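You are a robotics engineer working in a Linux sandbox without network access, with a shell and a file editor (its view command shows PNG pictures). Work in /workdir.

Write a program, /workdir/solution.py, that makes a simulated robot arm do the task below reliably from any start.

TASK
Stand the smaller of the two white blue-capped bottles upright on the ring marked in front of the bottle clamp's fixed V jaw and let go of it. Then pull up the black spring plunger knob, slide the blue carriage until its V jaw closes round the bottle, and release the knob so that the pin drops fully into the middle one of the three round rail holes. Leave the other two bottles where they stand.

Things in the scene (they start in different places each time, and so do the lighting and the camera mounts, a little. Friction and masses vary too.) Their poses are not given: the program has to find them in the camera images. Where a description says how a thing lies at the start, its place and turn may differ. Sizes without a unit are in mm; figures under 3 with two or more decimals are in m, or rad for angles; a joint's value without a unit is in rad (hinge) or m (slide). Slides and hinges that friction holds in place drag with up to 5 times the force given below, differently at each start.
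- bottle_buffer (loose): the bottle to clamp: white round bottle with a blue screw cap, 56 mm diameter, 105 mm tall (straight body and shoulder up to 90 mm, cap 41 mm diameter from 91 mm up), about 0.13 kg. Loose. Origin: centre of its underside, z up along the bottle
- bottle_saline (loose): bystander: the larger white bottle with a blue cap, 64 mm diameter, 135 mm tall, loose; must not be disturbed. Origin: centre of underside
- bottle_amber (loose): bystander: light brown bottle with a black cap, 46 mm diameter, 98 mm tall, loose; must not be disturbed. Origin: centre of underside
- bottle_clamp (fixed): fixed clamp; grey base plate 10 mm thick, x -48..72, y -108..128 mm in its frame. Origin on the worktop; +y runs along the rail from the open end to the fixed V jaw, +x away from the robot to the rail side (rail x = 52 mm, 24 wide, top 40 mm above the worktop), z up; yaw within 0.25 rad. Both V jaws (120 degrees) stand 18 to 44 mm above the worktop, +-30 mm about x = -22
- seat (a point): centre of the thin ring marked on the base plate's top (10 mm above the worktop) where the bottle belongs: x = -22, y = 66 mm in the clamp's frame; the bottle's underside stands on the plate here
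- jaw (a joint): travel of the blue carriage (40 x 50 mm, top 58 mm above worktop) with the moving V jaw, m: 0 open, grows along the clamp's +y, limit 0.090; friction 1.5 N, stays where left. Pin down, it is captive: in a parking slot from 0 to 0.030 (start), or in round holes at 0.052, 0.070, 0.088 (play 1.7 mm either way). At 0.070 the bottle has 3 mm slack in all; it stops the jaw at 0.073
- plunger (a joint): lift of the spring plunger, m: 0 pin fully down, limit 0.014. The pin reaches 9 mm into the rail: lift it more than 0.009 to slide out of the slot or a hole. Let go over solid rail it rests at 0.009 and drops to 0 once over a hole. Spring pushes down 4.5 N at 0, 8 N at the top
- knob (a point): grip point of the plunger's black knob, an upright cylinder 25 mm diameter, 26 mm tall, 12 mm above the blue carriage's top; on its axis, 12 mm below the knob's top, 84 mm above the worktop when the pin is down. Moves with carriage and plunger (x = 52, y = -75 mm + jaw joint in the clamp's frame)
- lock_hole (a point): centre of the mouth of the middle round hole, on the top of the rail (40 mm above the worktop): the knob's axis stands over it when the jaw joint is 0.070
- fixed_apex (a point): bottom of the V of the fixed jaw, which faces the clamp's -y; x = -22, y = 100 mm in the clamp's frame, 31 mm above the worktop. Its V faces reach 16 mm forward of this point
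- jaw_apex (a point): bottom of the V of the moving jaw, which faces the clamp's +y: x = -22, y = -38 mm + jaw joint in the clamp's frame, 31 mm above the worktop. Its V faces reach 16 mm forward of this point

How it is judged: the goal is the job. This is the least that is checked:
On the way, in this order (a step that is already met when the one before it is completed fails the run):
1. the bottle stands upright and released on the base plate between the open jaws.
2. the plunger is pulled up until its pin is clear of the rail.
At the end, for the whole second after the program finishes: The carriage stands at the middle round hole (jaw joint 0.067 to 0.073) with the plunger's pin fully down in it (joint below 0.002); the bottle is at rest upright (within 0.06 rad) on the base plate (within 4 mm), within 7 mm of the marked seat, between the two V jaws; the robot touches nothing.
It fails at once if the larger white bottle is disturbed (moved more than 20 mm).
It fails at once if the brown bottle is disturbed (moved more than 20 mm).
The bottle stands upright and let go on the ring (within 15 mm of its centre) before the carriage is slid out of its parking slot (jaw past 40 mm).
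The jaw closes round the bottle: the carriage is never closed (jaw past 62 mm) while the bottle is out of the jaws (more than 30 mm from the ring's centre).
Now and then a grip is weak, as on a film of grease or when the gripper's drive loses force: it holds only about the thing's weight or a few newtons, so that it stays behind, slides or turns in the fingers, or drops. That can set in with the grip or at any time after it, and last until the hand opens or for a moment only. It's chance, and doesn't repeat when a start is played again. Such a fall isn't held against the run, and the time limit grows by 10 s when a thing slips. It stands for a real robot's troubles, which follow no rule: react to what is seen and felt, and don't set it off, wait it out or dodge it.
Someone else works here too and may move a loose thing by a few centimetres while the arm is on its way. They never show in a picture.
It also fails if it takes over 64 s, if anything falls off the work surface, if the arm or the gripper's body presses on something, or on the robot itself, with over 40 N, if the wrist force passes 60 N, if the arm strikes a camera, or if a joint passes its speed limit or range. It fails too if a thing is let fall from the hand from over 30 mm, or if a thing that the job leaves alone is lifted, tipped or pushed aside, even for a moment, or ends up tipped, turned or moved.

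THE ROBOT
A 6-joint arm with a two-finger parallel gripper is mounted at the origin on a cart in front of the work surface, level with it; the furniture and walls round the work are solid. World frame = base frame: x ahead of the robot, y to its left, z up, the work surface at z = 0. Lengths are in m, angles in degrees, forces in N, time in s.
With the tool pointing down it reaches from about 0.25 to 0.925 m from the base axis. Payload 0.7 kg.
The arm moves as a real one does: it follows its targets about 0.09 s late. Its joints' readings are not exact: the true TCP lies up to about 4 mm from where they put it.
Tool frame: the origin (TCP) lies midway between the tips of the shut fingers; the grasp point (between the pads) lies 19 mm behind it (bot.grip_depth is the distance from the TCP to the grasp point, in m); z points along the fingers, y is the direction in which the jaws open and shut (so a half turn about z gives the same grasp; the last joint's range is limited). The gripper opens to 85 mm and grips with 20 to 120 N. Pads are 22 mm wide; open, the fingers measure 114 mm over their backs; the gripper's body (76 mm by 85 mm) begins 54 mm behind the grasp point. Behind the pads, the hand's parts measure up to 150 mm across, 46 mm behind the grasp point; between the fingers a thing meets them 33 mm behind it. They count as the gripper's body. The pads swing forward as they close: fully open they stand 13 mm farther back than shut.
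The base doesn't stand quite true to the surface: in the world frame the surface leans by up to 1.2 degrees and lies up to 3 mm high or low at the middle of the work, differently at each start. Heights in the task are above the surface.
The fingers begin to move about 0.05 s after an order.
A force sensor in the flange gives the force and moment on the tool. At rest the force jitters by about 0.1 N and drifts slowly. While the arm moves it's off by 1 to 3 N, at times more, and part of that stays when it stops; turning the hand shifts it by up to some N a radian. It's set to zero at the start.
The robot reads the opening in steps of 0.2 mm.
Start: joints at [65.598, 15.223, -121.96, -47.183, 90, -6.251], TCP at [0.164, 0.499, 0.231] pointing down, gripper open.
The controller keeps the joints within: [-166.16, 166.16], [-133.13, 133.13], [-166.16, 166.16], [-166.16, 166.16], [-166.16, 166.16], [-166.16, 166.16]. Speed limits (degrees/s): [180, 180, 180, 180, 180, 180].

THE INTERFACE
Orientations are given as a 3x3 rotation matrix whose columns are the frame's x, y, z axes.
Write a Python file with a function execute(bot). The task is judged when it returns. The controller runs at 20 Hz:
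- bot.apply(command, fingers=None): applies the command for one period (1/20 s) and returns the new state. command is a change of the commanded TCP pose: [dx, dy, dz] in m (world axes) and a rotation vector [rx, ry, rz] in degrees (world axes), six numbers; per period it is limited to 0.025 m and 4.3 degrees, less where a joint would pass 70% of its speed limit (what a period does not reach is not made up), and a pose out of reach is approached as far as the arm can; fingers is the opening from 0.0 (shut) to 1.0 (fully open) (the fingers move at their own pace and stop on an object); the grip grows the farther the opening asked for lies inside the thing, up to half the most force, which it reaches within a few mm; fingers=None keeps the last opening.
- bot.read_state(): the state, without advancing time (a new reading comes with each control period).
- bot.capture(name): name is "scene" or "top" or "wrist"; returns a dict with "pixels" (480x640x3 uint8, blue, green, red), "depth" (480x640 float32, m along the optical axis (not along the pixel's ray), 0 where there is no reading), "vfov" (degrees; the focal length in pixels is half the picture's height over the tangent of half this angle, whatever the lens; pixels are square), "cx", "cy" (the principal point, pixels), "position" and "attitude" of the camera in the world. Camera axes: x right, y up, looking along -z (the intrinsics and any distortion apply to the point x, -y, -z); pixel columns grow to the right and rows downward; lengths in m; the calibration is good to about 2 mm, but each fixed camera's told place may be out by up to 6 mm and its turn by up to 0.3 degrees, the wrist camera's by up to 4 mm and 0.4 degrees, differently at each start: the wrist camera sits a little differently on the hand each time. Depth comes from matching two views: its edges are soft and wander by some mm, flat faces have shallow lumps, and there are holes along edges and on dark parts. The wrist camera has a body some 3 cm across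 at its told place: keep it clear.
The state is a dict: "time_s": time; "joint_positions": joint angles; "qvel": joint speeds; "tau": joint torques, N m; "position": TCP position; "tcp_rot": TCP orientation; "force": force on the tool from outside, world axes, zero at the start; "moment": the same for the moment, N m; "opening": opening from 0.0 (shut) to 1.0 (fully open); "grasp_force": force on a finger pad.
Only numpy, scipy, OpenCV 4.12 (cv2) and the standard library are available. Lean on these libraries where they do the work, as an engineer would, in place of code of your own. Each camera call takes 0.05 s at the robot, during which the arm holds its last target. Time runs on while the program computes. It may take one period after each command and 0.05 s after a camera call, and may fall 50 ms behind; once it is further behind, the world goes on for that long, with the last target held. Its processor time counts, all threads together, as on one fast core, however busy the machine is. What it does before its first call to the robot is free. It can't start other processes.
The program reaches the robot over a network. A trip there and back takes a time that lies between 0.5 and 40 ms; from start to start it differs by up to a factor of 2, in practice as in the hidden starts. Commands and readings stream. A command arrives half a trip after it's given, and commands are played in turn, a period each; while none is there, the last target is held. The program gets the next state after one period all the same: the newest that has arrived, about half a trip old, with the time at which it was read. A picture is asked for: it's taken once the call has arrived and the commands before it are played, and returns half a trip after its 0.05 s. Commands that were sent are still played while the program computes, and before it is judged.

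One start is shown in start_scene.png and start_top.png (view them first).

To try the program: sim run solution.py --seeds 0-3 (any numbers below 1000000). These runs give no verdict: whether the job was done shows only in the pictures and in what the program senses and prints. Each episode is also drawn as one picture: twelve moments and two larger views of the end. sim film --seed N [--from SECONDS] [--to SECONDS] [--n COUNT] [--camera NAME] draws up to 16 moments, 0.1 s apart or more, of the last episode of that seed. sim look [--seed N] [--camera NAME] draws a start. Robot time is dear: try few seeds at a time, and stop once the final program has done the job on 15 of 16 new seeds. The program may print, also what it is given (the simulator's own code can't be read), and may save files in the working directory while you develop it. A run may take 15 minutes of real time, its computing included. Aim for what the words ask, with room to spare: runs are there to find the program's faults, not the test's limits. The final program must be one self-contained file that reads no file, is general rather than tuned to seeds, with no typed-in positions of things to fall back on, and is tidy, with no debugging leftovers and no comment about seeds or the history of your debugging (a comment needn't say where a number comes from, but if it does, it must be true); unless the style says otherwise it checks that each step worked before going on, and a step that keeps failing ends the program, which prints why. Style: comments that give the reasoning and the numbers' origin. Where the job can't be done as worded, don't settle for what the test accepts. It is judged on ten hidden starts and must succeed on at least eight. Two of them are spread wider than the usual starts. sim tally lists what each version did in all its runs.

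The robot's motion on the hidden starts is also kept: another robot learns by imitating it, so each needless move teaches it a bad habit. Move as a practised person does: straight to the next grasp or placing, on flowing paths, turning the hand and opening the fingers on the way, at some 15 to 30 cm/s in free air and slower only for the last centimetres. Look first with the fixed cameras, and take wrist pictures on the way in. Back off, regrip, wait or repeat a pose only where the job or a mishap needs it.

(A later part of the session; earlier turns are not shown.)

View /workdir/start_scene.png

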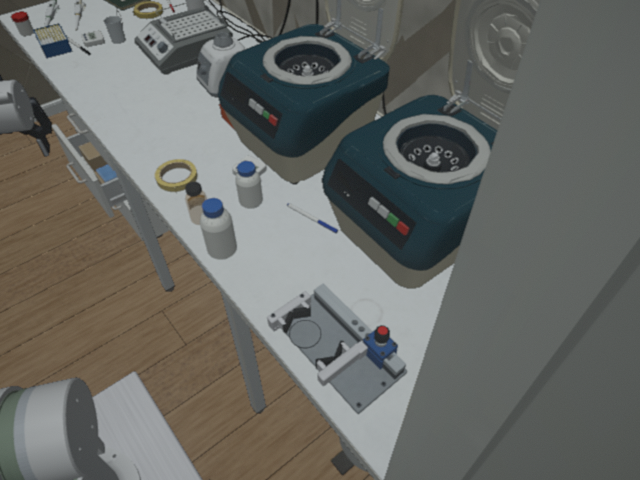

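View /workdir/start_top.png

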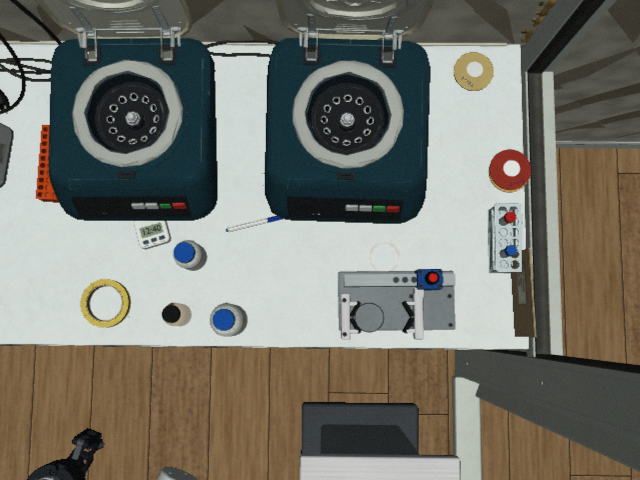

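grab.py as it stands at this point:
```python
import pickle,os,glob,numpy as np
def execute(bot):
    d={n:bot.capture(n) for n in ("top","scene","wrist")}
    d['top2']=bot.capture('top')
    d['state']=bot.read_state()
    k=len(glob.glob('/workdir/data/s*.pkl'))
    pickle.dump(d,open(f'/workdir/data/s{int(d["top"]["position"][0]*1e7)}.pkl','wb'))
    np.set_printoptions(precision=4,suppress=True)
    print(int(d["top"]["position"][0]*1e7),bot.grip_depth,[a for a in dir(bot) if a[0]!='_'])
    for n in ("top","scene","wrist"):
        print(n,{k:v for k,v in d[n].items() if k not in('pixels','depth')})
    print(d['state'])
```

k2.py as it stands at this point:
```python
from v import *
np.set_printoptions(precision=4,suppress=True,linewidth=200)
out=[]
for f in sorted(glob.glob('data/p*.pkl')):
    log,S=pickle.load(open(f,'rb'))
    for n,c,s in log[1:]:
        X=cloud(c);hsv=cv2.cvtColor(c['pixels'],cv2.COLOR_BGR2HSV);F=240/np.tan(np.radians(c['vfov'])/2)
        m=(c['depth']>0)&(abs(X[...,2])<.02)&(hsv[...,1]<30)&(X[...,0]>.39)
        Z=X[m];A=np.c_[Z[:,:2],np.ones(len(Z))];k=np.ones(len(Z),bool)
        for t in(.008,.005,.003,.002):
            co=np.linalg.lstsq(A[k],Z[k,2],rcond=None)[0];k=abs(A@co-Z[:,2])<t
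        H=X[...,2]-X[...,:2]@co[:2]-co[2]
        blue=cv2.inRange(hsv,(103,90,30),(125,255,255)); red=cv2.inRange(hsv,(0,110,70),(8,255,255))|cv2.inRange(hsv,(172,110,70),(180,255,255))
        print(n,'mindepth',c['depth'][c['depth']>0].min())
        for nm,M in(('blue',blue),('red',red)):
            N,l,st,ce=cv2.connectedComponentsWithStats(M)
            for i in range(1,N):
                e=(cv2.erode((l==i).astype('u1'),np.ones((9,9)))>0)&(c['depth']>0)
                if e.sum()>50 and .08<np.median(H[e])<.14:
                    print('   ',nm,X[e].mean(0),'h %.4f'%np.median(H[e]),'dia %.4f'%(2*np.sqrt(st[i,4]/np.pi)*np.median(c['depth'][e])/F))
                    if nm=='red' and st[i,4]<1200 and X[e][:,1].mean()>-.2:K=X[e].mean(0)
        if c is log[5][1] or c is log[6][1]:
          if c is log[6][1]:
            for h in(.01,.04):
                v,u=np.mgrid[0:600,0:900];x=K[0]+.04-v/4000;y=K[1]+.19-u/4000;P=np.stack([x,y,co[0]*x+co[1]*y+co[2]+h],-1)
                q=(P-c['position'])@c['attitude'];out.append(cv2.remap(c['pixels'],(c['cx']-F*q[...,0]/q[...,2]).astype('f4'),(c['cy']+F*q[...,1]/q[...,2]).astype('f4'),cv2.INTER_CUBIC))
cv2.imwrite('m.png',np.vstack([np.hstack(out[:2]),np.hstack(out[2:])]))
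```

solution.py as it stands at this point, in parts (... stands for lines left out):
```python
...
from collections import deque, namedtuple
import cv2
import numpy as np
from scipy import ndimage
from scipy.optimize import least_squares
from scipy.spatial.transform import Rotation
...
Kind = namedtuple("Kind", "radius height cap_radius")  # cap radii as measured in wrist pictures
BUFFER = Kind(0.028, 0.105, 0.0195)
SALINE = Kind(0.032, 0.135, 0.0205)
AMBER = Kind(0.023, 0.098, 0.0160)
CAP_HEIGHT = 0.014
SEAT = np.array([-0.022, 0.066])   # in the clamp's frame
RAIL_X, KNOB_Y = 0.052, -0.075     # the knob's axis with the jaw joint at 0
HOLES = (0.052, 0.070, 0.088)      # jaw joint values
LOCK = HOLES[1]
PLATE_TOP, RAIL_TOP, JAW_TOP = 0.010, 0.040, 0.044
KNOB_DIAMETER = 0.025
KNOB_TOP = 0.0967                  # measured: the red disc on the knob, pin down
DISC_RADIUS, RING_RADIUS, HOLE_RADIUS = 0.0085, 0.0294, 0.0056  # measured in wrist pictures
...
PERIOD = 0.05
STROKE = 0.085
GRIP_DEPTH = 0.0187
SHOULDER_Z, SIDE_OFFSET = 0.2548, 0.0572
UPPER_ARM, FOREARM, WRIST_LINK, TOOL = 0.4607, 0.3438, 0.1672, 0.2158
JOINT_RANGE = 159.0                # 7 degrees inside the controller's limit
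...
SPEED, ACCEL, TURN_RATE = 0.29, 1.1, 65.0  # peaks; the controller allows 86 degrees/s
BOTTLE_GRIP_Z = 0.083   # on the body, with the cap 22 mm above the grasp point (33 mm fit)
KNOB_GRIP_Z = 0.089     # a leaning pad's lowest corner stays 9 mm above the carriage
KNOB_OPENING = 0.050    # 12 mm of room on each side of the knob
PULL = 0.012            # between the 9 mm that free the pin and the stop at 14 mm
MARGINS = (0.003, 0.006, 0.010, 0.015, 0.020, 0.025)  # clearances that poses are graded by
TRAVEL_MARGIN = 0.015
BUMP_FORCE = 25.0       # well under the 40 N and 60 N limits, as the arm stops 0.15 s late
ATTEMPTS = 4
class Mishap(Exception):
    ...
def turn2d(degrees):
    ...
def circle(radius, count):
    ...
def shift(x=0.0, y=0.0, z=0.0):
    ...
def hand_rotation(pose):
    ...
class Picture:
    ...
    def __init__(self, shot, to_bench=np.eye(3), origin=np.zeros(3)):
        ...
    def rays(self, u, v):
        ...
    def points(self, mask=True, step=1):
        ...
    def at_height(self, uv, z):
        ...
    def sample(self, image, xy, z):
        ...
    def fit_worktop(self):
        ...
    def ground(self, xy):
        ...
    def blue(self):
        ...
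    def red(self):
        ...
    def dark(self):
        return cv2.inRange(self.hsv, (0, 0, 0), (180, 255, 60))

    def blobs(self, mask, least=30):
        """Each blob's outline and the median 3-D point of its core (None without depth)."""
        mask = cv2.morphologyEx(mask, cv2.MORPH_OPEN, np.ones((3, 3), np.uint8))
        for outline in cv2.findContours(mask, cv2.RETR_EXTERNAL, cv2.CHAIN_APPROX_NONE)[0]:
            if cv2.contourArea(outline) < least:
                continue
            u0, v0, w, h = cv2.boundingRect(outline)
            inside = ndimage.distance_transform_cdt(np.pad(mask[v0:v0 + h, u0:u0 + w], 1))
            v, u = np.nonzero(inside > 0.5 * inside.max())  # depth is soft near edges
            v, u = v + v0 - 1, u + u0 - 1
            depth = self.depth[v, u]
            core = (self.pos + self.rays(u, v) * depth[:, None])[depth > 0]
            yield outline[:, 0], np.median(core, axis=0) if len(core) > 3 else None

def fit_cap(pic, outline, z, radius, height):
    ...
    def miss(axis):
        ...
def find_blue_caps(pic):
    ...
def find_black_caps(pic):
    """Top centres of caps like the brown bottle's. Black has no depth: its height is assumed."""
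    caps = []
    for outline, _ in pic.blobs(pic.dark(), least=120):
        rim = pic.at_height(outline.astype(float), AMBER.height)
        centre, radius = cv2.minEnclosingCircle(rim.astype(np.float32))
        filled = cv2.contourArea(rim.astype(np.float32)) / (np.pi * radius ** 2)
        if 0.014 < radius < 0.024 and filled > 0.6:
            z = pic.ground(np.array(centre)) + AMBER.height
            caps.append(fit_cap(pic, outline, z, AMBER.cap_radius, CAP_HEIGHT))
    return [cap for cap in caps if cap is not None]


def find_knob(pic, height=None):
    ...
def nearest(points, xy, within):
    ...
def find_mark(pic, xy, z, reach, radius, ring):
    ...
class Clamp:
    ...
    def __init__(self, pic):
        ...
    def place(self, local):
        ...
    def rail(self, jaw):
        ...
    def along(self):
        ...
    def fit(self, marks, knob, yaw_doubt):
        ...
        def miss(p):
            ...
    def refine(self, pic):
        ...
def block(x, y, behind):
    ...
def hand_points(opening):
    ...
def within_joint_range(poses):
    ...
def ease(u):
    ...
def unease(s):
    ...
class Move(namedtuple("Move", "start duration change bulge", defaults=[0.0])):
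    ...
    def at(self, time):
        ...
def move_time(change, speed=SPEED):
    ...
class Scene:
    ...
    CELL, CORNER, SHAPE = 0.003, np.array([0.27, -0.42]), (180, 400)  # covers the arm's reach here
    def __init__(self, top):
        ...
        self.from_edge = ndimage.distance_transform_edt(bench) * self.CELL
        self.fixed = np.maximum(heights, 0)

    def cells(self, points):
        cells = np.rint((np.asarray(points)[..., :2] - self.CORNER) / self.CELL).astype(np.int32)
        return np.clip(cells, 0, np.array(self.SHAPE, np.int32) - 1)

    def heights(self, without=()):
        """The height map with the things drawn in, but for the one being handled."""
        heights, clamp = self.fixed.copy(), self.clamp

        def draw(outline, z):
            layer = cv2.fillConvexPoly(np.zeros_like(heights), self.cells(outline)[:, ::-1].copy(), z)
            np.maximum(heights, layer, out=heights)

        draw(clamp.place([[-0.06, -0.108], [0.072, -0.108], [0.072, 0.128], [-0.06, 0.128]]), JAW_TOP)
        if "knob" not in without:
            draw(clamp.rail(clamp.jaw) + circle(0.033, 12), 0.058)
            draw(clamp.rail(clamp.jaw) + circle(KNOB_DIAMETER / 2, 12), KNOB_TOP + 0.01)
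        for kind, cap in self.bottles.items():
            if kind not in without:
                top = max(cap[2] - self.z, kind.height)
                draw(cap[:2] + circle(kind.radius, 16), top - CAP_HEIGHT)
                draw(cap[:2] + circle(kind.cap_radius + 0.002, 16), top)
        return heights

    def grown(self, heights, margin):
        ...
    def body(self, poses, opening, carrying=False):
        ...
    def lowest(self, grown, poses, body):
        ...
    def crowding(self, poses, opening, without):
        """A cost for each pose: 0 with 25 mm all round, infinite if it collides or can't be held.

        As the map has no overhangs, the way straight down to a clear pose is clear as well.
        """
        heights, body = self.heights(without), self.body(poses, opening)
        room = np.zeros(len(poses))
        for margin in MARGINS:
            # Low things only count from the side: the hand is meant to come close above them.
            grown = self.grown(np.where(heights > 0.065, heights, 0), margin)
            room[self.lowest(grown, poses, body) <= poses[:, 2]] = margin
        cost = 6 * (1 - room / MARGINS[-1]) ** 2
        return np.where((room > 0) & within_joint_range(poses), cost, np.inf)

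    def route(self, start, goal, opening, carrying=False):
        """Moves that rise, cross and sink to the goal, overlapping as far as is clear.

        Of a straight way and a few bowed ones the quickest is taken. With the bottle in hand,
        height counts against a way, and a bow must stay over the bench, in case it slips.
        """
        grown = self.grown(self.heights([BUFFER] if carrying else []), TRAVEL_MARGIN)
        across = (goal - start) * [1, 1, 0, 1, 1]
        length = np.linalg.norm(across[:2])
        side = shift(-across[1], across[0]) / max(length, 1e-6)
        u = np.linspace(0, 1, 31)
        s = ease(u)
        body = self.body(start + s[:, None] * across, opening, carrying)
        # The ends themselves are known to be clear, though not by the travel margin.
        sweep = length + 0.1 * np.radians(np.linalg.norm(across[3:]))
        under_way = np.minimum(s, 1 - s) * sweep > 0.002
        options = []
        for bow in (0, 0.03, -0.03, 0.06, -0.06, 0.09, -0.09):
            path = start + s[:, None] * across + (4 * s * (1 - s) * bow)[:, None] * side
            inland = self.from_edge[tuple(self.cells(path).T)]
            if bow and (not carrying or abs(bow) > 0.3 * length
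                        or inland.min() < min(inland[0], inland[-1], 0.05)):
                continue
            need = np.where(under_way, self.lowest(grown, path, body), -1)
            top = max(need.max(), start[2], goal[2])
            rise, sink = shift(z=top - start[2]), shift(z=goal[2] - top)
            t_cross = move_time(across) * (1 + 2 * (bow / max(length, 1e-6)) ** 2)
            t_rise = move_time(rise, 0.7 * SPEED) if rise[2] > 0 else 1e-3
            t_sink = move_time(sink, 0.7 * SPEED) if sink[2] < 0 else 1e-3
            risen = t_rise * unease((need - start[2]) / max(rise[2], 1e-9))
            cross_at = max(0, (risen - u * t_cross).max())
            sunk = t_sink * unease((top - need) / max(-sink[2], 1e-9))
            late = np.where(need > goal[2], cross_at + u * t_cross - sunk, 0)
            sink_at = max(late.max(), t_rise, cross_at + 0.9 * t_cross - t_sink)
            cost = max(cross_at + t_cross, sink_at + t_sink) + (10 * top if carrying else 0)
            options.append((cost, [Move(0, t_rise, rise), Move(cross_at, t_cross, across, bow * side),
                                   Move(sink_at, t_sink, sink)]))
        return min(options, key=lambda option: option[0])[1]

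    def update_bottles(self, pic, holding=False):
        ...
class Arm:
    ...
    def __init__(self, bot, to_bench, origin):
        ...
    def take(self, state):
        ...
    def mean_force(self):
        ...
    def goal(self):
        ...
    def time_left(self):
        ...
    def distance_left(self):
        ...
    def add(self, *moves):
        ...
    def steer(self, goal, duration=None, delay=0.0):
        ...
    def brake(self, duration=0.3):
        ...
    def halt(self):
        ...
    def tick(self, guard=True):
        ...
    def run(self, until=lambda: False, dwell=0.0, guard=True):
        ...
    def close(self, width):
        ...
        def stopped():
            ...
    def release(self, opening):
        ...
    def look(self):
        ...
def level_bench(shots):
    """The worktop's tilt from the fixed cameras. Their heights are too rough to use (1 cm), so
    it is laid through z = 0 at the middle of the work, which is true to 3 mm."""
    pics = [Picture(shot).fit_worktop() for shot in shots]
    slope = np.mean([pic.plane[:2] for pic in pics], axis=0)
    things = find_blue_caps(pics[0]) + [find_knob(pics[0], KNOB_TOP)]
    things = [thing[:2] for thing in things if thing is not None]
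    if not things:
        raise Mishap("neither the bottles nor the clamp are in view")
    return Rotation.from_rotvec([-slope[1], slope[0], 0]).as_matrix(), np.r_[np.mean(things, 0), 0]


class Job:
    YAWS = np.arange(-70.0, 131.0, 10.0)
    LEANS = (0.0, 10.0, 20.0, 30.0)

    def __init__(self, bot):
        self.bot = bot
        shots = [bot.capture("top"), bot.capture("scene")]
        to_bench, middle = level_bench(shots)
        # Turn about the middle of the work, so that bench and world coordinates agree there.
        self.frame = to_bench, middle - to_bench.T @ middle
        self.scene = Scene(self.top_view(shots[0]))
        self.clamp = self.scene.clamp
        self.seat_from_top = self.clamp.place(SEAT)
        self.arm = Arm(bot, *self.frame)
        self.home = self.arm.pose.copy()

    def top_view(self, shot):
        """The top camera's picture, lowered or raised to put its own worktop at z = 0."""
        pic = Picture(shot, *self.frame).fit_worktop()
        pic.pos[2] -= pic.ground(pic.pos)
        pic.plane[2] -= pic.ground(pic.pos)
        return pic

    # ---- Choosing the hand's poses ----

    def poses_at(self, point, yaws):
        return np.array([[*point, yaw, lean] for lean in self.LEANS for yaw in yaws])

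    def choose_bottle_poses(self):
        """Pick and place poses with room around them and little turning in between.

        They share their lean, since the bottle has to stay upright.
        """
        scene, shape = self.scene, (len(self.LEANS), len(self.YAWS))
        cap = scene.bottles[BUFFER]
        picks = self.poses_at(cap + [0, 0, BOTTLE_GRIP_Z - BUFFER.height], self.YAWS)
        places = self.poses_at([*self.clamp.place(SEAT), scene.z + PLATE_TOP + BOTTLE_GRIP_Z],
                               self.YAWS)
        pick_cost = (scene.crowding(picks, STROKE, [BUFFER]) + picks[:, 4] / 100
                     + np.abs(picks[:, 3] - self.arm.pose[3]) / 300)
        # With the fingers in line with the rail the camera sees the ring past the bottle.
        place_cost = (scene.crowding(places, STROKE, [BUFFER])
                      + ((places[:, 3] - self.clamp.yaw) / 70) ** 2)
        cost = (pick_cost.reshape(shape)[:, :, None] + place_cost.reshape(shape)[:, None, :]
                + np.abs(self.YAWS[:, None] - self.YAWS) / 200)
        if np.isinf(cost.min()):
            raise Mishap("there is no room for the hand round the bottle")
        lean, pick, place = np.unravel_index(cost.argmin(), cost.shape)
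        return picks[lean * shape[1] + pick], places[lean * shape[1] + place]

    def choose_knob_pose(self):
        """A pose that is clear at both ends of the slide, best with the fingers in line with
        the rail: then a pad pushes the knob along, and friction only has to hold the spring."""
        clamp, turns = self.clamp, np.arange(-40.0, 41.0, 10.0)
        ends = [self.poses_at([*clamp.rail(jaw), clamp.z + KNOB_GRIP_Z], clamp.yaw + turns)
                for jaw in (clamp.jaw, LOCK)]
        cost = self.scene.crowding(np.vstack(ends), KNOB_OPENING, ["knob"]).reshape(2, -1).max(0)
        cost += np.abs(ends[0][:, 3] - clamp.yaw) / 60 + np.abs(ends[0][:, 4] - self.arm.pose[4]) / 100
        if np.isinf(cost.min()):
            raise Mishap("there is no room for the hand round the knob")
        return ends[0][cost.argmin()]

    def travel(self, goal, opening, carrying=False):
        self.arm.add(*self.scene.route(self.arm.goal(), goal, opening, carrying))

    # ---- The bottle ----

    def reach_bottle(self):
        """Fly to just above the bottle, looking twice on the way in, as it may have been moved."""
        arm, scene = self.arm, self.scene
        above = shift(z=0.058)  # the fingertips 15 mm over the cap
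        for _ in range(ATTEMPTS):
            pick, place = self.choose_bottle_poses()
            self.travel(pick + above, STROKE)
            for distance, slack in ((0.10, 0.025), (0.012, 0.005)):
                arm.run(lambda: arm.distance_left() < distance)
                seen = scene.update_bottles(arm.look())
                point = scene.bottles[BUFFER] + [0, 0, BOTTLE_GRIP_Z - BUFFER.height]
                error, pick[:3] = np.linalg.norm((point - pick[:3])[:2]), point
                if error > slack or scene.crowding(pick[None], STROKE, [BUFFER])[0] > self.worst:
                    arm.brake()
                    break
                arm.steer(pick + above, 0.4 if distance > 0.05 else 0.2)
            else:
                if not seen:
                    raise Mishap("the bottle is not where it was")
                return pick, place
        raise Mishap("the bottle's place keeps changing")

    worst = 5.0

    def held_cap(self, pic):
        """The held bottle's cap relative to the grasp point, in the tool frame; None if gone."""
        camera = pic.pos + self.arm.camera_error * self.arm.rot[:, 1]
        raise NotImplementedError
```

```bash
cd /workdir; python3 - <<'E'
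s=open('solution.py').read()
s=s[:s.index("    worst = 5.0")]
s=s.replace("scene.crowding(pick[None], STROKE, [BUFFER])[0] > self.worst:","scene.crowding(pick[None], STROKE, [BUFFER])[0] > planned + 2:")
s=s.replace("""            self.travel(pick + above, STROKE)
""","""            planned = scene.crowding(pick[None], STROKE, [BUFFER])[0]
            self.travel(pick + above, STROKE)
""")
s+='''    def descend(self, goal, speed=0.6 * SPEED):
        """The last stretch of a reach, straight down; nothing should be felt on it."""
        arm = self.arm
        rest = arm.mean_force()
        arm.steer(goal, move_time(goal - arm.goal(), speed))
        if arm.run(lambda: np.linalg.norm(arm.force - rest) > 8.0, dwell=PERIOD):
            arm.halt()
            raise Mishap("the hand met something on its way down")

    def pick_bottle(self):
        """Grip the bottle and note where it sits in the hand; returns the pose for placing it."""
        arm = self.arm
        pick, place = self.reach_bottle()
        self.descend(pick)
        arm.close(2 * BUFFER.radius)
        pic = arm.look()
        self.scene.update_bottles(pic)
        cap = nearest(find_blue_caps(pic), arm.position, 0.015)
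        if cap is None:
            raise Mishap("the bottle is not between the fingers")
        # The fingers have centred the bottle, so any sideways offset seen is the camera's own.
        # The camera's other errors cancel, as it measures both the cap and the ring.
        self.cap_in_hand = arm.rot.T @ (cap - arm.position)
        arm.camera_error += self.cap_in_hand[1]
        self.cap_in_hand[1] = 0.0
        self.cap_in_view = pic.rot.T @ (cap - pic.pos)
        self.grip_width = arm.opening
        return place

    def slipping(self):
        return self.arm.opening < self.grip_width - 0.002

    def slip(self, pic):
        """How far the cap has moved in the hand since it was gripped."""
        expected = pic.pos + pic.rot @ self.cap_in_view
        cap = nearest(find_blue_caps(pic), expected, 0.02)
        if cap is None:
            raise Mishap("the bottle has left the hand")
        return cap - expected

    def seated_pose(self, place, slip):
        """The hand pose that stands the held bottle on the ring, 1 mm short of its centre: the
        fixed jaw begins only 1.7 mm beyond it."""
        cap = np.r_[self.clamp.place(SEAT - [0, 0.001]), self.clamp.z + PLATE_TOP + BUFFER.height]
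        return np.r_[cap - hand_rotation(place) @ self.cap_in_hand - slip, place[3:]]

    def place_bottle(self, place):
        arm, clamp = self.arm, self.clamp
        # The bottle arrives 16 mm over the jaws' tops and 4 mm further from the fixed V.
        back = shift(*(-0.004 * clamp.along()))
        above = back + shift(z=JAW_TOP - PLATE_TOP + 0.016)
        self.travel(place + above, 2 * BUFFER.radius, carrying=True)
        located = False
        for distance in (0.09, 0.012):
            if arm.run(lambda: self.slipping() or arm.distance_left() < distance) and self.slipping():
                arm.brake(0.2)
                arm.run(dwell=0.3)
                raise Mishap("the bottle slipped in the fingers")
            pic = arm.look()
            located = clamp.refine(pic) or located
            place = self.seated_pose(place, self.slip(pic))
            arm.steer(place + above, 0.4 if distance > 0.05 else 0.2)
        if not located:
            raise Mishap("the wrist camera did not find the clamp's marks")

        # Down to 3 mm over the plate, closing up to the V late; then creep until it is felt.
        rest = arm.mean_force()
        arm.steer(place + back + shift(z=0.003), 0.65)
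        arm.steer(place + shift(z=0.003), 0.35, delay=0.35)
        arm.steer(place - shift(z=0.005), 0.8, delay=0.5)
        arm.run(lambda: arm.time_left() < 0.7 or np.linalg.norm(arm.force - rest) > 8.0)
        if np.linalg.norm(arm.force - rest) <= 8.0:
            rest = arm.mean_force()
            arm.run(lambda: arm.force[2] - rest[2] > 3.5, dwell=0.1)
        arm.halt()
        if arm.position[2] > place[2] + 0.015:
            raise Mishap("the bottle came down on a jaw")
        arm.release(STROKE)
        self.scene.bottles[BUFFER] = np.r_[clamp.place(SEAT), clamp.z + PLATE_TOP + BUFFER.height]

    def seated(self, pic):
        """Whether the bottle stands on the ring: its cap is over it, at the right height."""
        cap = nearest(find_blue_caps(pic), self.clamp.place(SEAT), 0.006)
        return cap is not None and abs(cap[2] - pic.ground(cap) - PLATE_TOP - BUFFER.height) < 0.003

    # ---- The plunger ----

    def grip_knob(self):
        arm, clamp = self.arm, self.clamp
        grip = self.choose_knob_pose()
        above = shift(z=0.050)  # the fingertips 20 mm over the knob
        self.travel(grip + above, STROKE)
        arm.run(lambda: arm.pose[2] > clamp.z + PLATE_TOP + BOTTLE_GRIP_Z + 0.025)
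        if not self.seated(arm.look()):
            arm.brake()
            raise Mishap("the bottle is not standing on the ring")
        arm.run(lambda: np.linalg.norm(arm.pose[:2] - clamp.place(SEAT)) > 0.04)
        arm.fingers = KNOB_OPENING
        arm.run(lambda: arm.distance_left() < 0.025)
        pic = arm.look()
        clamp.refine(pic)
        knob = self.see_knob(pic)
        grip[:3] = knob - [0, 0, KNOB_TOP - KNOB_GRIP_Z]
        arm.steer(grip + above, 0.25)
        arm.run(lambda: arm.distance_left() < 0.012)
        self.descend(grip)
        self.unloaded = arm.mean_force()
        arm.close(KNOB_DIAMETER)

    def see_knob(self, pic):
        """Find the knob and note the jaw joint and the plunger's lift."""
        knob = find_knob(pic)
        if knob is None:
            raise Mishap("the knob is not in view")
        self.clamp.jaw = (knob[:2] - self.clamp.rail(0)) @ self.clamp.along()
        self.lift = knob[2] - pic.ground(knob) - KNOB_TOP
        return knob

    def lock_jaw(self):
        """Pull the knob up, slide it over the middle hole, let it down and let go."""
        arm, clamp = self.arm, self.clamp
        arm.steer(arm.goal() + shift(z=PULL - self.lift), 0.4)
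        arm.run(dwell=0.15)
        self.see_knob(arm.look())
        if self.lift < 0.010:
            raise Mishap("the knob slipped while it was pulled")

        slide = shift(*((LOCK - clamp.jaw) * clamp.along()))
        arm.steer(arm.goal() + slide, move_time(slide, 0.07))
        arm.run(dwell=0.1)
        arm.steer(arm.goal() - shift(z=self.lift - 0.001), 0.55)
        if arm.run(lambda: arm.force[2] - self.unloaded[2] > 5.0, dwell=0.1):
            arm.halt()
        arm.release(KNOB_OPENING)
        arm.steer(arm.goal() + shift(z=0.045))
        arm.run(dwell=0.1)
        self.see_knob(arm.look())
        if abs(clamp.jaw - LOCK) > 0.004 or self.lift > 0.003:
            raise Mishap("the pin is not down in the middle hole")

    def run(self):
        self.place_bottle(self.pick_bottle())
        self.grip_knob()
        self.lock_jaw()


def execute(bot):
    try:
        Job(bot).run()
        print("Done: the bottle is clamped and the pin is down in the middle hole.")
    except Mishap as reason:
        print(f"Stopped: {reason}.")
'''
open('solution.py','w').write(s)
E
cat > t.py <<'E'
import pickle,glob,time,numpy as np
from solution import *
np.set_printoptions(precision=4,suppress=True,linewidth=200)
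class B:
    def __init__(s,d): s.d=d
    def capture(s,n): return s.d[n]
    def read_state(s): return s.d['state']
for fn in sorted(glob.glob('data/s*.pkl')):
    d=pickle.load(open(fn,'rb'));t=time.process_time()
    j=Job(B(d));t1=time.process_time();p,q=j.choose_bottle_poses();t2=time.process_time();r=j.scene.route(j.arm.pose,p+shift(z=.058),STROKE);t3=time.process_time()
    r2=j.scene.route(p,q+shift(z=.05),.056,True);t4=time.process_time()
    j.scene.bottles[BUFFER]=np.r_[q[:2],.115];j.arm.pose=q;k=j.choose_knob_pose()
    print(fn,len(j.scene.bottles),'%.1f %.4f'%(j.clamp.yaw,j.clamp.jaw),p,q,k,np.array([t1-t,t2-t1,t3-t2,t4-t3,time.process_time()-t4]).round(3))
    print('      ',[(round(m.start,2),round(m.duration,2),m.change[2].round(3),np.round(np.linalg.norm(m.bulge),2)) for m in r+r2].__repr__().replace('np.float64',''))
for f in sorted(glob.glob('data/p*.pkl')):
    log,S=pickle.load(open(f,'rb'))
    d=pickle.load(open(f.replace('/p','/s'),'rb'));j=Job(B(d));print(j.clamp.xy,j.clamp.yaw,j.clamp.jaw,j.scene.bottles.values())
    for n,c,s in log[1:]:
        t=time.process_time();pic=Picture(c,*j.frame).fit_worktop();t1=time.process_time();j.scene.update_bottles(pic);t2=time.process_time();ok=j.clamp.refine(pic);t3=time.process_time()
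        print(ok,j.clamp.place(SEAT),j.clamp.rail(LOCK),'%.2f %.4f'%(j.clamp.yaw,j.clamp.jaw),*j.scene.bottles.values(),np.array([t1-t,t2-t1,t3-t2]).round(3))
E
OMP_NUM_THREADS=1 OPENBLAS_NUM_THREADS=1 python3 t.py
```

```text
data/s4060205.pkl 3 -13.5 0.0052 [  0.4778   0.2569   0.0827 -30.       0.    ] [  0.4774   0.0126   0.093  -30.       0.    ] [  0.5178  -0.1367   0.089  -13.4613  10.    ] [0.144 0.02  0.002 0.004 0.008]
       [(0, 0.0, (0.0), (0.0)), ((0.0), (2.35), (-0.0), (0.0)), ((1.28), (0.84), (-0.113), (0.0)), (0, (0.57), (0.061), (0.0)), ((0.12), (1.26), (0.0), (0.0)), ((1.22), 0.15, (-0.0), (0.0))]
data/s4128656.pkl 3 2.0 -0.0013 [  0.463    0.3745   0.0807 -20.      10.    ] [  0.4706   0.1312   0.093  -10.      10.    ] [  0.5494  -0.0084   0.089  -28.0372  30.    ] [0.137 0.02  0.002 0.003 0.008]
       [(0, 0.0, (0.0), (0.0)), ((0.0), (2.13), (-0.0), (0.0)), ((1.05), (0.87), (-0.118), (0.0)), (0, (0.85), (0.115), (0.0)), ((0.33), (1.3), (0.0), (0.03)), ((1.2), (0.54), (-0.053), (0.0))]
data/s4150225.pkl 3 -6.4 0.0006 [ 0.5019  0.3862  0.0856  0.     10.    ] [ 0.4364  0.0051  0.093   0.     10.    ] [ 0.4942 -0.1428  0.089  -6.4179  0.    ] [0.122 0.018 0.002 0.003 0.008]
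       [(0, 0.0, (0.0), (0.0)), ((0.0), (1.85), (-0.0), (0.0)), ((0.93), (0.74), (-0.1), (0.0)), (0, (0.56), (0.057), (0.0)), ((0.07), (2.1), (0.0), (0.06)), ((1.96), 0.0, (0.0), (0.0))]
data/s4205291.pkl 3 -11.8 0.0182 [  0.4931   0.369    0.0827 -50.      20.    ] [  0.4936   0.1195   0.093  -20.      20.    ] [  0.5409  -0.0159   0.089  -31.7903  20.    ] [0.112 0.02  0.002 0.004 0.008]
       [(0, 0.0, (0.0), (0.0)), ((0.0), (2.85), (-0.0), (0.0)), ((1.79), (0.78), (-0.106), (0.0)), (0, (1.11), (0.15), (0.0)), ((0.68), (1.44), (0.0), (0.06)), ((1.27), (0.7), (-0.09), (0.0))]
data/s4245003.pkl 3 8.7 0.0231 [ 0.514   0.3189  0.085  80.     10.    ] [ 0.4244  0.0072  0.093  20.     10.    ] [ 0.5154 -0.0981  0.089   8.7057 10.    ] [0.149 0.032 0.003 0.006 0.014]
       [(0, 0.0, (0.0), (0.0)), ((0.0), (2.04), (-0.0), (0.0)), ((1.21), (0.78), (-0.106), (0.0)), (0, (0.65), (0.077), (0.0)), ((0.12), (1.79), (0.0), (0.06)), ((1.4), (0.33), (-0.019), (0.0))]
data/s4270240.pkl 3 -8.7 0.0060 [  0.4517   0.3803   0.0818 -40.       0.    ] [  0.4866   0.1198   0.093  -20.       0.    ] [  0.5393  -0.0248   0.089  -28.7211  20.    ] [0.158 0.02  0.002 0.003 0.009]
       [(0, 0.0, (0.0), (0.0)), ((0.0), (2.58), (-0.0), (0.0)), ((1.52), (0.8), (-0.109), (0.0)), (0, (1.12), (0.151), (0.0)), ((0.47), (1.5), (0.0), (0.06)), ((1.24), (0.7), (-0.09), (0.0))]
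data/s4302771.pkl 3 7.6 0.0215 [  0.5789   0.1851   0.0803 -10.      30.    ] [ 0.4954  0.0201  0.093   0.     30.    ] [ 0.5846 -0.0886  0.089   7.602  30.    ] [0.123 0.019 0.002 0.003 0.011]
       [(0, 0.0, (0.0), (0.0)), ((0.0), (2.7), (-0.0), (0.0)), ((1.72), (0.8), (-0.109), (0.0)), (0, (1.45), (0.196), (0.0)), ((1.38), (1.06), (0.0), (0.03)), ((1.48), (0.98), (-0.133), (0.0))]
data/s4399282.pkl 3 -14.3 0.0248 [ 0.5183  0.3113  0.0815 90.      0.    ] [0.4576 0.1474 0.093  0.     0.    ] [  0.5006   0.0166   0.089  -14.2998  10.    ] [0.131 0.02  0.002 0.004 0.012]
       [(0, 0.0, (0.0), (0.0)), ((0.0), (2.09), (-0.0), (0.0)), ((1.09), (0.78), (-0.106), (0.0)), (0, (0.59), (0.064), (0.0)), ((0.1), (2.08), (0.0), (0.0)), ((2.04), 0.15, (-0.003), (0.0))]
data/s4424871.pkl 3 -3.1 0.0274 [ 0.4989  0.3404  0.0828 90.      0.    ] [ 0.4227  0.0142  0.093  10.      0.    ] [ 0.4906 -0.1031  0.089  -3.0574  0.    ] [0.127 0.021 0.002 0.004 0.008]
       [(0, 0.0, (0.0), (0.0)), ((0.0), (1.93), (-0.0), (0.0)), ((0.97), (0.77), (-0.104), (0.0)), (0, (0.59), (0.065), (0.0)), ((0.11), (1.96), (0.0), (0.06)), ((1.88), (0.15), (-0.004), (0.0))]
data/s4476811.pkl 2 -9.9 0.0141 [ 0.417   0.3484  0.08   50.      0.    ] [0.4485 0.0641 0.093  0.     0.    ] [  0.4997  -0.0736   0.089  -39.8623   0.    ] [0.113 0.021 0.002 0.003 0.013]
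       [(0, 0.0, (0.0), (0.0)), ((0.0), (1.55), (-0.0), (0.0)), ((0.67), (0.77), (-0.104), (0.0)), (0, (0.84), (0.114), (0.0)), ((0.33), (1.61), (0.0), (0.06)), ((1.25), (0.53), (-0.051), (0.0))]
data/s4573330.pkl 3 -12.2 0.0172 [0.5315 0.2839 0.0802 0.     0.    ] [  0.4768   0.0326   0.093  -10.       0.    ] [  0.523   -0.1041   0.089  -12.1917  10.    ] [0.115 0.027 0.004 0.005 0.013]
       [(0, 0.0, (0.0), (0.0)), ((0.0), (2.22), (-0.0), (0.0)), ((1.24), (0.8), (-0.108), (0.0)), (0, (0.6), (0.066), (0.0)), ((0.13), (1.33), (0.0), (0.0)), ((1.37), 0.15, (-0.003), (0.0))]
data/s4621364.pkl 3 12.8 0.0095 [ 0.4515  0.4037  0.0833 50.      0.    ] [ 0.4496  0.1109  0.093  30.      0.    ] [  0.5509  -0.0009   0.089  -17.1888  30.    ] [0.116 0.02  0.002 0.003 0.008]
       [(0, 0.0, (0.0), (0.0)), ((0.0), (1.59), (-0.0), (0.0)), ((0.67), (0.76), (-0.102), (0.0)), (0, (0.83), (0.113), (0.0)), ((0.48), (1.51), (0.0), (0.0)), ((1.39), (0.54), (-0.053), (0.0))]
[0.4983 0.0512] -8.72108387747364 0.005993307856219341 dict_values([array([0.4517, 0.3803, 0.1038]), array([0.4593, 0.2657, 0.1332]), array([0.5504, 0.3143, 0.0979])])
False [0.4866 0.1198] [0.549  0.0384] -8.72 0.0060 [0.4497 0.3844 0.107 ] [0.4583 0.2698 0.1377] [0.5488 0.3194 0.0994] [0.003 0.04  0.006]
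False [0.4866 0.1198] [0.549  0.0384] -8.72 0.0060 [0.4497 0.3841 0.1071] [0.4586 0.2696 0.1378] [0.5488 0.3191 0.0994] [0.003 0.093 0.006]
False [0.4866 0.1198] [0.549  0.0384] -8.72 0.0060 [0.4499 0.3839 0.1071] [0.4587 0.2694 0.1378] [0.5489 0.3189 0.0994] [0.003 0.08  0.007]
True [0.4823 0.1186] [0.5463 0.0384] -7.56 0.0060 [0.4485 0.3846 0.1069] [0.4578 0.2689 0.1374] [0.5476 0.3184 0.0991] [0.003 0.147 0.016]
True [0.4809 0.119 ] [0.5455 0.0394] -7.11 0.0096 [0.4485 0.3846 0.1069] [0.4578 0.2689 0.1374] [0.5476 0.3184 0.0991] [0.005 0.159 0.012]
True [0.4807 0.119 ] [0.5453 0.0394] -7.12 0.0097 [0.4485 0.3846 0.1069] [0.4578 0.2689 0.1374] [0.5476 0.3184 0.0991] [0.003 0.044 0.012]
True [0.48   0.1189] [0.5448 0.0394] -6.99 0.0097 [0.4485 0.3846 0.1069] [0.4578 0.2689 0.1374] [0.5476 0.3184 0.0991] [0.003 0.043 0.012]
[ 0.4412 -0.0529] -3.057417574299685 0.027449195661621992 dict_values([array([0.4989, 0.3404, 0.1048]), array([0.4269, 0.2546, 0.137 ]), array([0.423 , 0.4071, 0.0975])])
False [0.4227 0.0142] [ 0.4928 -0.0607] -3.06 0.0274 [0.4967 0.3401 0.1111] [0.4263 0.2567 0.1416] [0.4213 0.407  0.1045] [0.004 0.088 0.007]
False [0.4227 0.0142] [ 0.4928 -0.0607] -3.06 0.0274 [0.4961 0.3396 0.1112] [0.4263 0.2567 0.1416] [0.4213 0.407  0.1045] [0.003 0.044 0.007]
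False [0.4227 0.0142] [ 0.4928 -0.0607] -3.06 0.0274 [0.496  0.3394 0.1113] [0.4263 0.2567 0.1416] [0.4213 0.407  0.1045] [0.004 0.038 0.007]
False [0.4227 0.0142] [ 0.4928 -0.0607] -3.06 0.0274 [0.4949 0.3401 0.1115] [0.4248 0.2547 0.1419] [0.4193 0.4067 0.105 ] [0.003 0.093 0.007]
True [0.4202 0.0171] [ 0.4904 -0.0576] -2.93 0.0287 [0.4949 0.3401 0.1115] [0.4248 0.2547 0.1419] [0.4193 0.4067 0.105 ] [0.003 0.149 0.019]
True [0.4199 0.017 ] [ 0.4903 -0.0576] -2.87 0.0287 [0.4949 0.3401 0.1115] [0.4248 0.2547 0.1419] [0.4193 0.4067 0.105 ] [0.006 0.089 0.016]
True [0.4195 0.0165] [ 0.4899 -0.0581] -2.81 0.0289 [0.4949 0.3401 0.1115] [0.4248 0.2547 0.1419] [0.4193 0.4067 0.105 ] [0.004 0.031 0.013]
```

```bash
cd /workdir; python3 - <<'E'
s=open('solution.py').read()
def rep(a,b):
    global s
    assert s.count(a)==1,a
    s=s.replace(a,b)
rep('''        return cv2.inRange(self.hsv, (0, 0, 0), (180, 255, 60))

    def blobs(self, mask, least=30):
        """Each blob's outline and the median 3-D point of its core (None without depth)."""
        mask = cv2.morphologyEx(mask, cv2.MORPH_OPEN, np.ones((3, 3), np.uint8))
        for outline in cv2.findContours(mask, cv2.RETR_EXTERNAL, cv2.CHAIN_APPROX_NONE)[0]:
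            if cv2.contourArea(outline) < least:
                continue
            u0, v0, w, h = cv2.boundingRect(outline)
            inside = ndimage.distance_transform_cdt(np.pad(mask[v0:v0 + h, u0:u0 + w], 1))
            v, u = np.nonzero(inside > 0.5 * inside.max())  # depth is soft near edges
            v, u = v + v0 - 1, u + u0 - 1
            depth = self.depth[v, u]
            core = (self.pos + self.rays(u, v) * depth[:, None])[depth > 0]
            yield outline[:, 0], np.median(core, axis=0) if len(core) > 3 else None
''','''        """Black things, judged against the brightest quarter of the picture: the worktop."""
        white = np.percentile(self.hsv[::8, ::8, 2], 85)
        return cv2.inRange(self.hsv, (0, 0, 0), (180, 255, int(0.38 * white)))

    def blobs(self, mask, least=30):
        """Each blob's outline and the median 3-D point of its core (None without depth)."""
        for outline in outlines(mask, least):
            u0, v0, w, h = cv2.boundingRect(outline)
            inside = cv2.distanceTransform(np.pad(mask[v0:v0 + h, u0:u0 + w], 1), cv2.DIST_L2, 3)
            v, u = np.nonzero(inside > 0.5 * inside.max())  # depth is soft near edges
            v, u = v + v0 - 1, u + u0 - 1
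            depth = self.depth[v, u]
            core = (self.pos + self.rays(u, v) * depth[:, None])[depth > 0]
            yield outline, np.median(core, axis=0) if len(core) > 3 else None


def outlines(mask, least):
    """Outlines (pixels) of the mask's blobs with at least this area."""
    mask = cv2.morphologyEx(mask, cv2.MORPH_OPEN, np.ones((3, 3), np.uint8))
    found = cv2.findContours(mask, cv2.RETR_EXTERNAL, cv2.CHAIN_APPROX_NONE)[0]
    return [outline[:, 0] for outline in found if cv2.contourArea(outline) >= least]
''')
rep("brightest quarter of the picture","bright part of the picture")
rep("for outline, _ in pic.blobs(pic.dark(), least=120):","for outline in outlines(pic.dark(), least=120):")
rep('''        """The height map with the things drawn in, but for the one being handled."""
        heights, clamp = self.fixed.copy(), self.clamp
''','''        """A height map of the clamp and the bottles, but for the thing being handled."""
        heights, clamp = np.zeros_like(self.fixed), self.clamp
''')
rep("def heights(self, without=()):","def things(self, without=()):")
rep("heights, body = self.heights(without), self.body(poses, opening)","heights, body = np.maximum(self.fixed, self.things(without)), self.body(poses, opening)")
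rep("""        grown = self.grown(self.heights([BUFFER] if carrying else []), TRAVEL_MARGIN)
""","""        # Where an end lies close to a centrifuge, the way can keep no more room than that end.
        ends = np.array([start, goal])
        for margin in (TRAVEL_MARGIN, 0.010, 0.006, 0.003):
            grown = self.grown(self.fixed, margin)
            if np.all(self.lowest(grown, ends, self.body(ends, opening)) < ends[:, 2]):
                break
        things = self.things([BUFFER] if carrying else [])
        grown = np.maximum(grown, self.grown(things, TRAVEL_MARGIN))
""")
rep("np.abs(ends[0][:, 3] - clamp.yaw) / 60","np.abs(ends[0][:, 3] - clamp.yaw) / 40")
open('solution.py','w').write(s)
E
OMP_NUM_THREADS=1 OPENBLAS_NUM_THREADS=1 python3 t.py | cut -c1-190 | sed -n '13,14p;19p;25,40p'
cat > hook.py <<'E'

# ---------------- development harness ----------------
import pickle as _pk, traceback as _tb, functools as _ft
_exec = execute
def execute(bot):
    np.set_printoptions(precision=4,suppress=True,linewidth=200)
    L={'s':[],'pics':[],'ev':[]}
    class W:
        def apply(s,c,f=None):
            r=bot.apply(c,f);L['s'].append((np.array(c),f,r));return r
        def read_state(s): return bot.read_state()
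        def capture(s,n):
            c=bot.capture(n);L['pics'].append((n,bot.read_state()['time_s'],c));return c
    def ev(*a):
        t=bot.read_state()['time_s'];L['ev'].append((t,a))
    def wrap(cls,name,post=lambda s,r:r):
        if not hasattr(cls,name): return
        f=getattr(cls,name)
        def g(s,*a,**k):
            r=f(s,*a,**k);ev(name,str(post(s,r)));return r
        setattr(cls,name,g)
    def mi(s,*a):
        Exception.__init__(s,*a);print('  MISHAP %.2f'%bot.read_state()['time_s'],*a);ev('MISHAP',*a)
    Mishap.__init__=mi
    wrap(Job,'choose_bottle_poses');wrap(Job,'choose_knob_pose');wrap(Job,'slip');wrap(Job,'seated')
    wrap(Job,'pick_bottle',lambda s,r:(s.cap_in_hand,round(s.arm.camera_error,4),round(s.grip_width,4)))
    wrap(Job,'see_knob',lambda s,r:'jaw %.4f lift %.4f'%(s.clamp.jaw,s.lift))
    wrap(Clamp,'refine',lambda s,r:(r,s.place(SEAT),'%.2f %.4f z %.4f'%(s.yaw,s.jaw,s.z)))
    wrap(Scene,'update_bottles',lambda s,r:(r,*s.bottles.values()))
    for n in('halt','brake','close','release'): wrap(Arm,n,lambda s,r:(s.position,s.force.round(1),round(s.opening,4)))
    try: _exec(W())
    except Exception: print(_tb.format_exc())
    k=int(L['pics'][0][2]['position'][0]*1e7);print('log',k)
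    _pk.dump(L,open(f'/workdir/data/r{k}.pkl','wb'))
E
cat > go.sh <<'E'
cat solution.py hook.py > dev.py; sim run dev.py --seeds $1 | grep -v "^  printed" | sed 's/(forces smoothed.*limit)//'
E
cat > show.py <<'E'
import pickle,sys,numpy as np,cv2
np.set_printoptions(precision=4,suppress=True,linewidth=200)
L=pickle.load(open(f'data/r{sys.argv[1]}.pkl','rb'))
for t,a in L['ev']: print('%.2f'%t,*[str(x).replace('array','').replace('np.float64','') for x in a])
if len(sys.argv)>3:
    for c,f,s in L['s']:
        if float(sys.argv[2])<=s['time_s']<=float(sys.argv[3]): print('%.2f'%s['time_s'],(s['position']*1e3).round(1),s['force'].round(1),'op %.1f cmd %.0f gf %.0f'%(s['opening']*85,f*85,s['grasp_force']))
im=[cv2.putText(c['pixels'].copy(),'%.2f'%t,(5,25),0,.8,(0,0,255),2) for n,t,c in L['pics'][2:]]
while len(im)%4: im.append(im[0]*0)
if im: cv2.imwrite('m.png',cv2.resize(np.vstack([np.hstack(im[i:i+4]) for i in range(0,len(im),4)]),None,fx=.7,fy=.7,interpolation=cv2.INTER_AREA))
E
bash go.sh 4
```

```text
data/s4302771.pkl 3 7.6 0.0215 [  0.5787   0.1851   0.0811 -10.      30.    ] [ 0.4954  0.0201  0.093   0.     30.    ] [ 0.5846 -0.0886  0.089   7.602  30.    ] [0.164 0.023 0.003 0.004 0.0
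       [(0, 0.0, (0.0), (0.0)), ((0.0), (2.7), (-0.0), (0.0)), ((1.71), (0.8), (-0.108), (0.0)), (0, (1.44), (0.195), (0.0)), ((1.37), (1.06), (0.0), (0.03)), ((1.44), (0.98), (-0.133), (0.0
data/s4476811.pkl 3 -9.9 0.0141 [ 0.417   0.3483  0.0802 60.      0.    ] [0.4485 0.0641 0.093  0.     0.    ] [  0.4997  -0.0736   0.089  -19.8623  10.    ] [0.11  0.019 0.003 0.003 0.009]
[0.4983 0.0512] -8.721083878634722 0.0059933078577181255 dict_values([array([0.4517, 0.3804, 0.1036]), array([0.4593, 0.2657, 0.1332]), array([0.5506, 0.3142, 0.0979])])
False [0.4866 0.1198] [0.549  0.0384] -8.72 0.0060 [0.4497 0.3844 0.107 ] [0.4583 0.2698 0.1377] [0.5488 0.3194 0.0994] [0.004 0.037 0.007]
False [0.4866 0.1198] [0.549  0.0384] -8.72 0.0060 [0.4497 0.3841 0.1071] [0.4586 0.2696 0.1378] [0.5487 0.3192 0.0994] [0.003 0.094 0.006]
False [0.4866 0.1198] [0.549  0.0384] -8.72 0.0060 [0.4499 0.3839 0.1072] [0.4587 0.2694 0.1378] [0.5489 0.3189 0.0994] [0.003 0.08  0.007]
True [0.4823 0.1186] [0.5463 0.0384] -7.56 0.0060 [0.4485 0.3846 0.1069] [0.4578 0.2689 0.1374] [0.5478 0.3185 0.0991] [0.003 0.099 0.011]
True [0.4809 0.119 ] [0.5455 0.0394] -7.11 0.0096 [0.4485 0.3846 0.1069] [0.4578 0.2689 0.1374] [0.5478 0.3185 0.0991] [0.004 0.092 0.012]
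True [0.4807 0.119 ] [0.5453 0.0394] -7.12 0.0097 [0.4485 0.3846 0.1069] [0.4578 0.2689 0.1374] [0.5478 0.3185 0.0991] [0.003 0.043 0.012]
True [0.48   0.1189] [0.5448 0.0394] -6.99 0.0097 [0.4485 0.3846 0.1069] [0.4578 0.2689 0.1374] [0.5478 0.3185 0.0991] [0.003 0.05  0.012]
[ 0.4412 -0.0529] -3.057417574299685 0.027449195661621992 dict_values([array([0.4989, 0.3404, 0.1044]), array([0.4269, 0.2546, 0.137 ]), array([0.4233, 0.4071, 0.0975])])
False [0.4227 0.0142] [ 0.4928 -0.0607] -3.06 0.0274 [0.4967 0.3401 0.1111] [0.4263 0.2567 0.1416] [0.4214 0.407  0.1045] [0.004 0.099 0.007]
False [0.4227 0.0142] [ 0.4928 -0.0607] -3.06 0.0274 [0.4961 0.3396 0.1112] [0.4263 0.2567 0.1416] [0.4214 0.407  0.1045] [0.004 0.039 0.007]
False [0.4227 0.0142] [ 0.4928 -0.0607] -3.06 0.0274 [0.496  0.3394 0.1113] [0.4263 0.2567 0.1416] [0.4214 0.407  0.1045] [0.004 0.086 0.007]
False [0.4227 0.0142] [ 0.4928 -0.0607] -3.06 0.0274 [0.4949 0.3401 0.1115] [0.4248 0.2547 0.1419] [0.4195 0.406  0.105 ] [0.003 0.098 0.006]
True [0.4202 0.0171] [ 0.4904 -0.0576] -2.93 0.0287 [0.4949 0.3401 0.1115] [0.4248 0.2547 0.1419] [0.4195 0.406  0.105 ] [0.003 0.101 0.012]
True [0.4199 0.017 ] [ 0.4903 -0.0576] -2.87 0.0287 [0.4949 0.3401 0.1115] [0.4248 0.2547 0.1419] [0.4195 0.406  0.105 ] [0.003 0.042 0.012]
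True [0.4195 0.0164] [ 0.49   -0.0581] -2.81 0.0289 [0.4949 0.3401 0.1115] [0.4248 0.2547 0.1419] [0.4195 0.406  0.105 ] [0.003 0.232 0.013]
seed 4: ran (4.91 s, 0.12 s of it while the program computed)
  peaks : {'wrist_N': 8.78, 'joint_speed': 0.17}
      MISHAP 3.57 the fingers closed to 51 mm, not 56 mm
    Stopped: the fingers closed to 51 mm, not 56 mm.
    log 4573330
seed 4 drawn, picture: /workdir/pics/film_15_4.png
1 run
```

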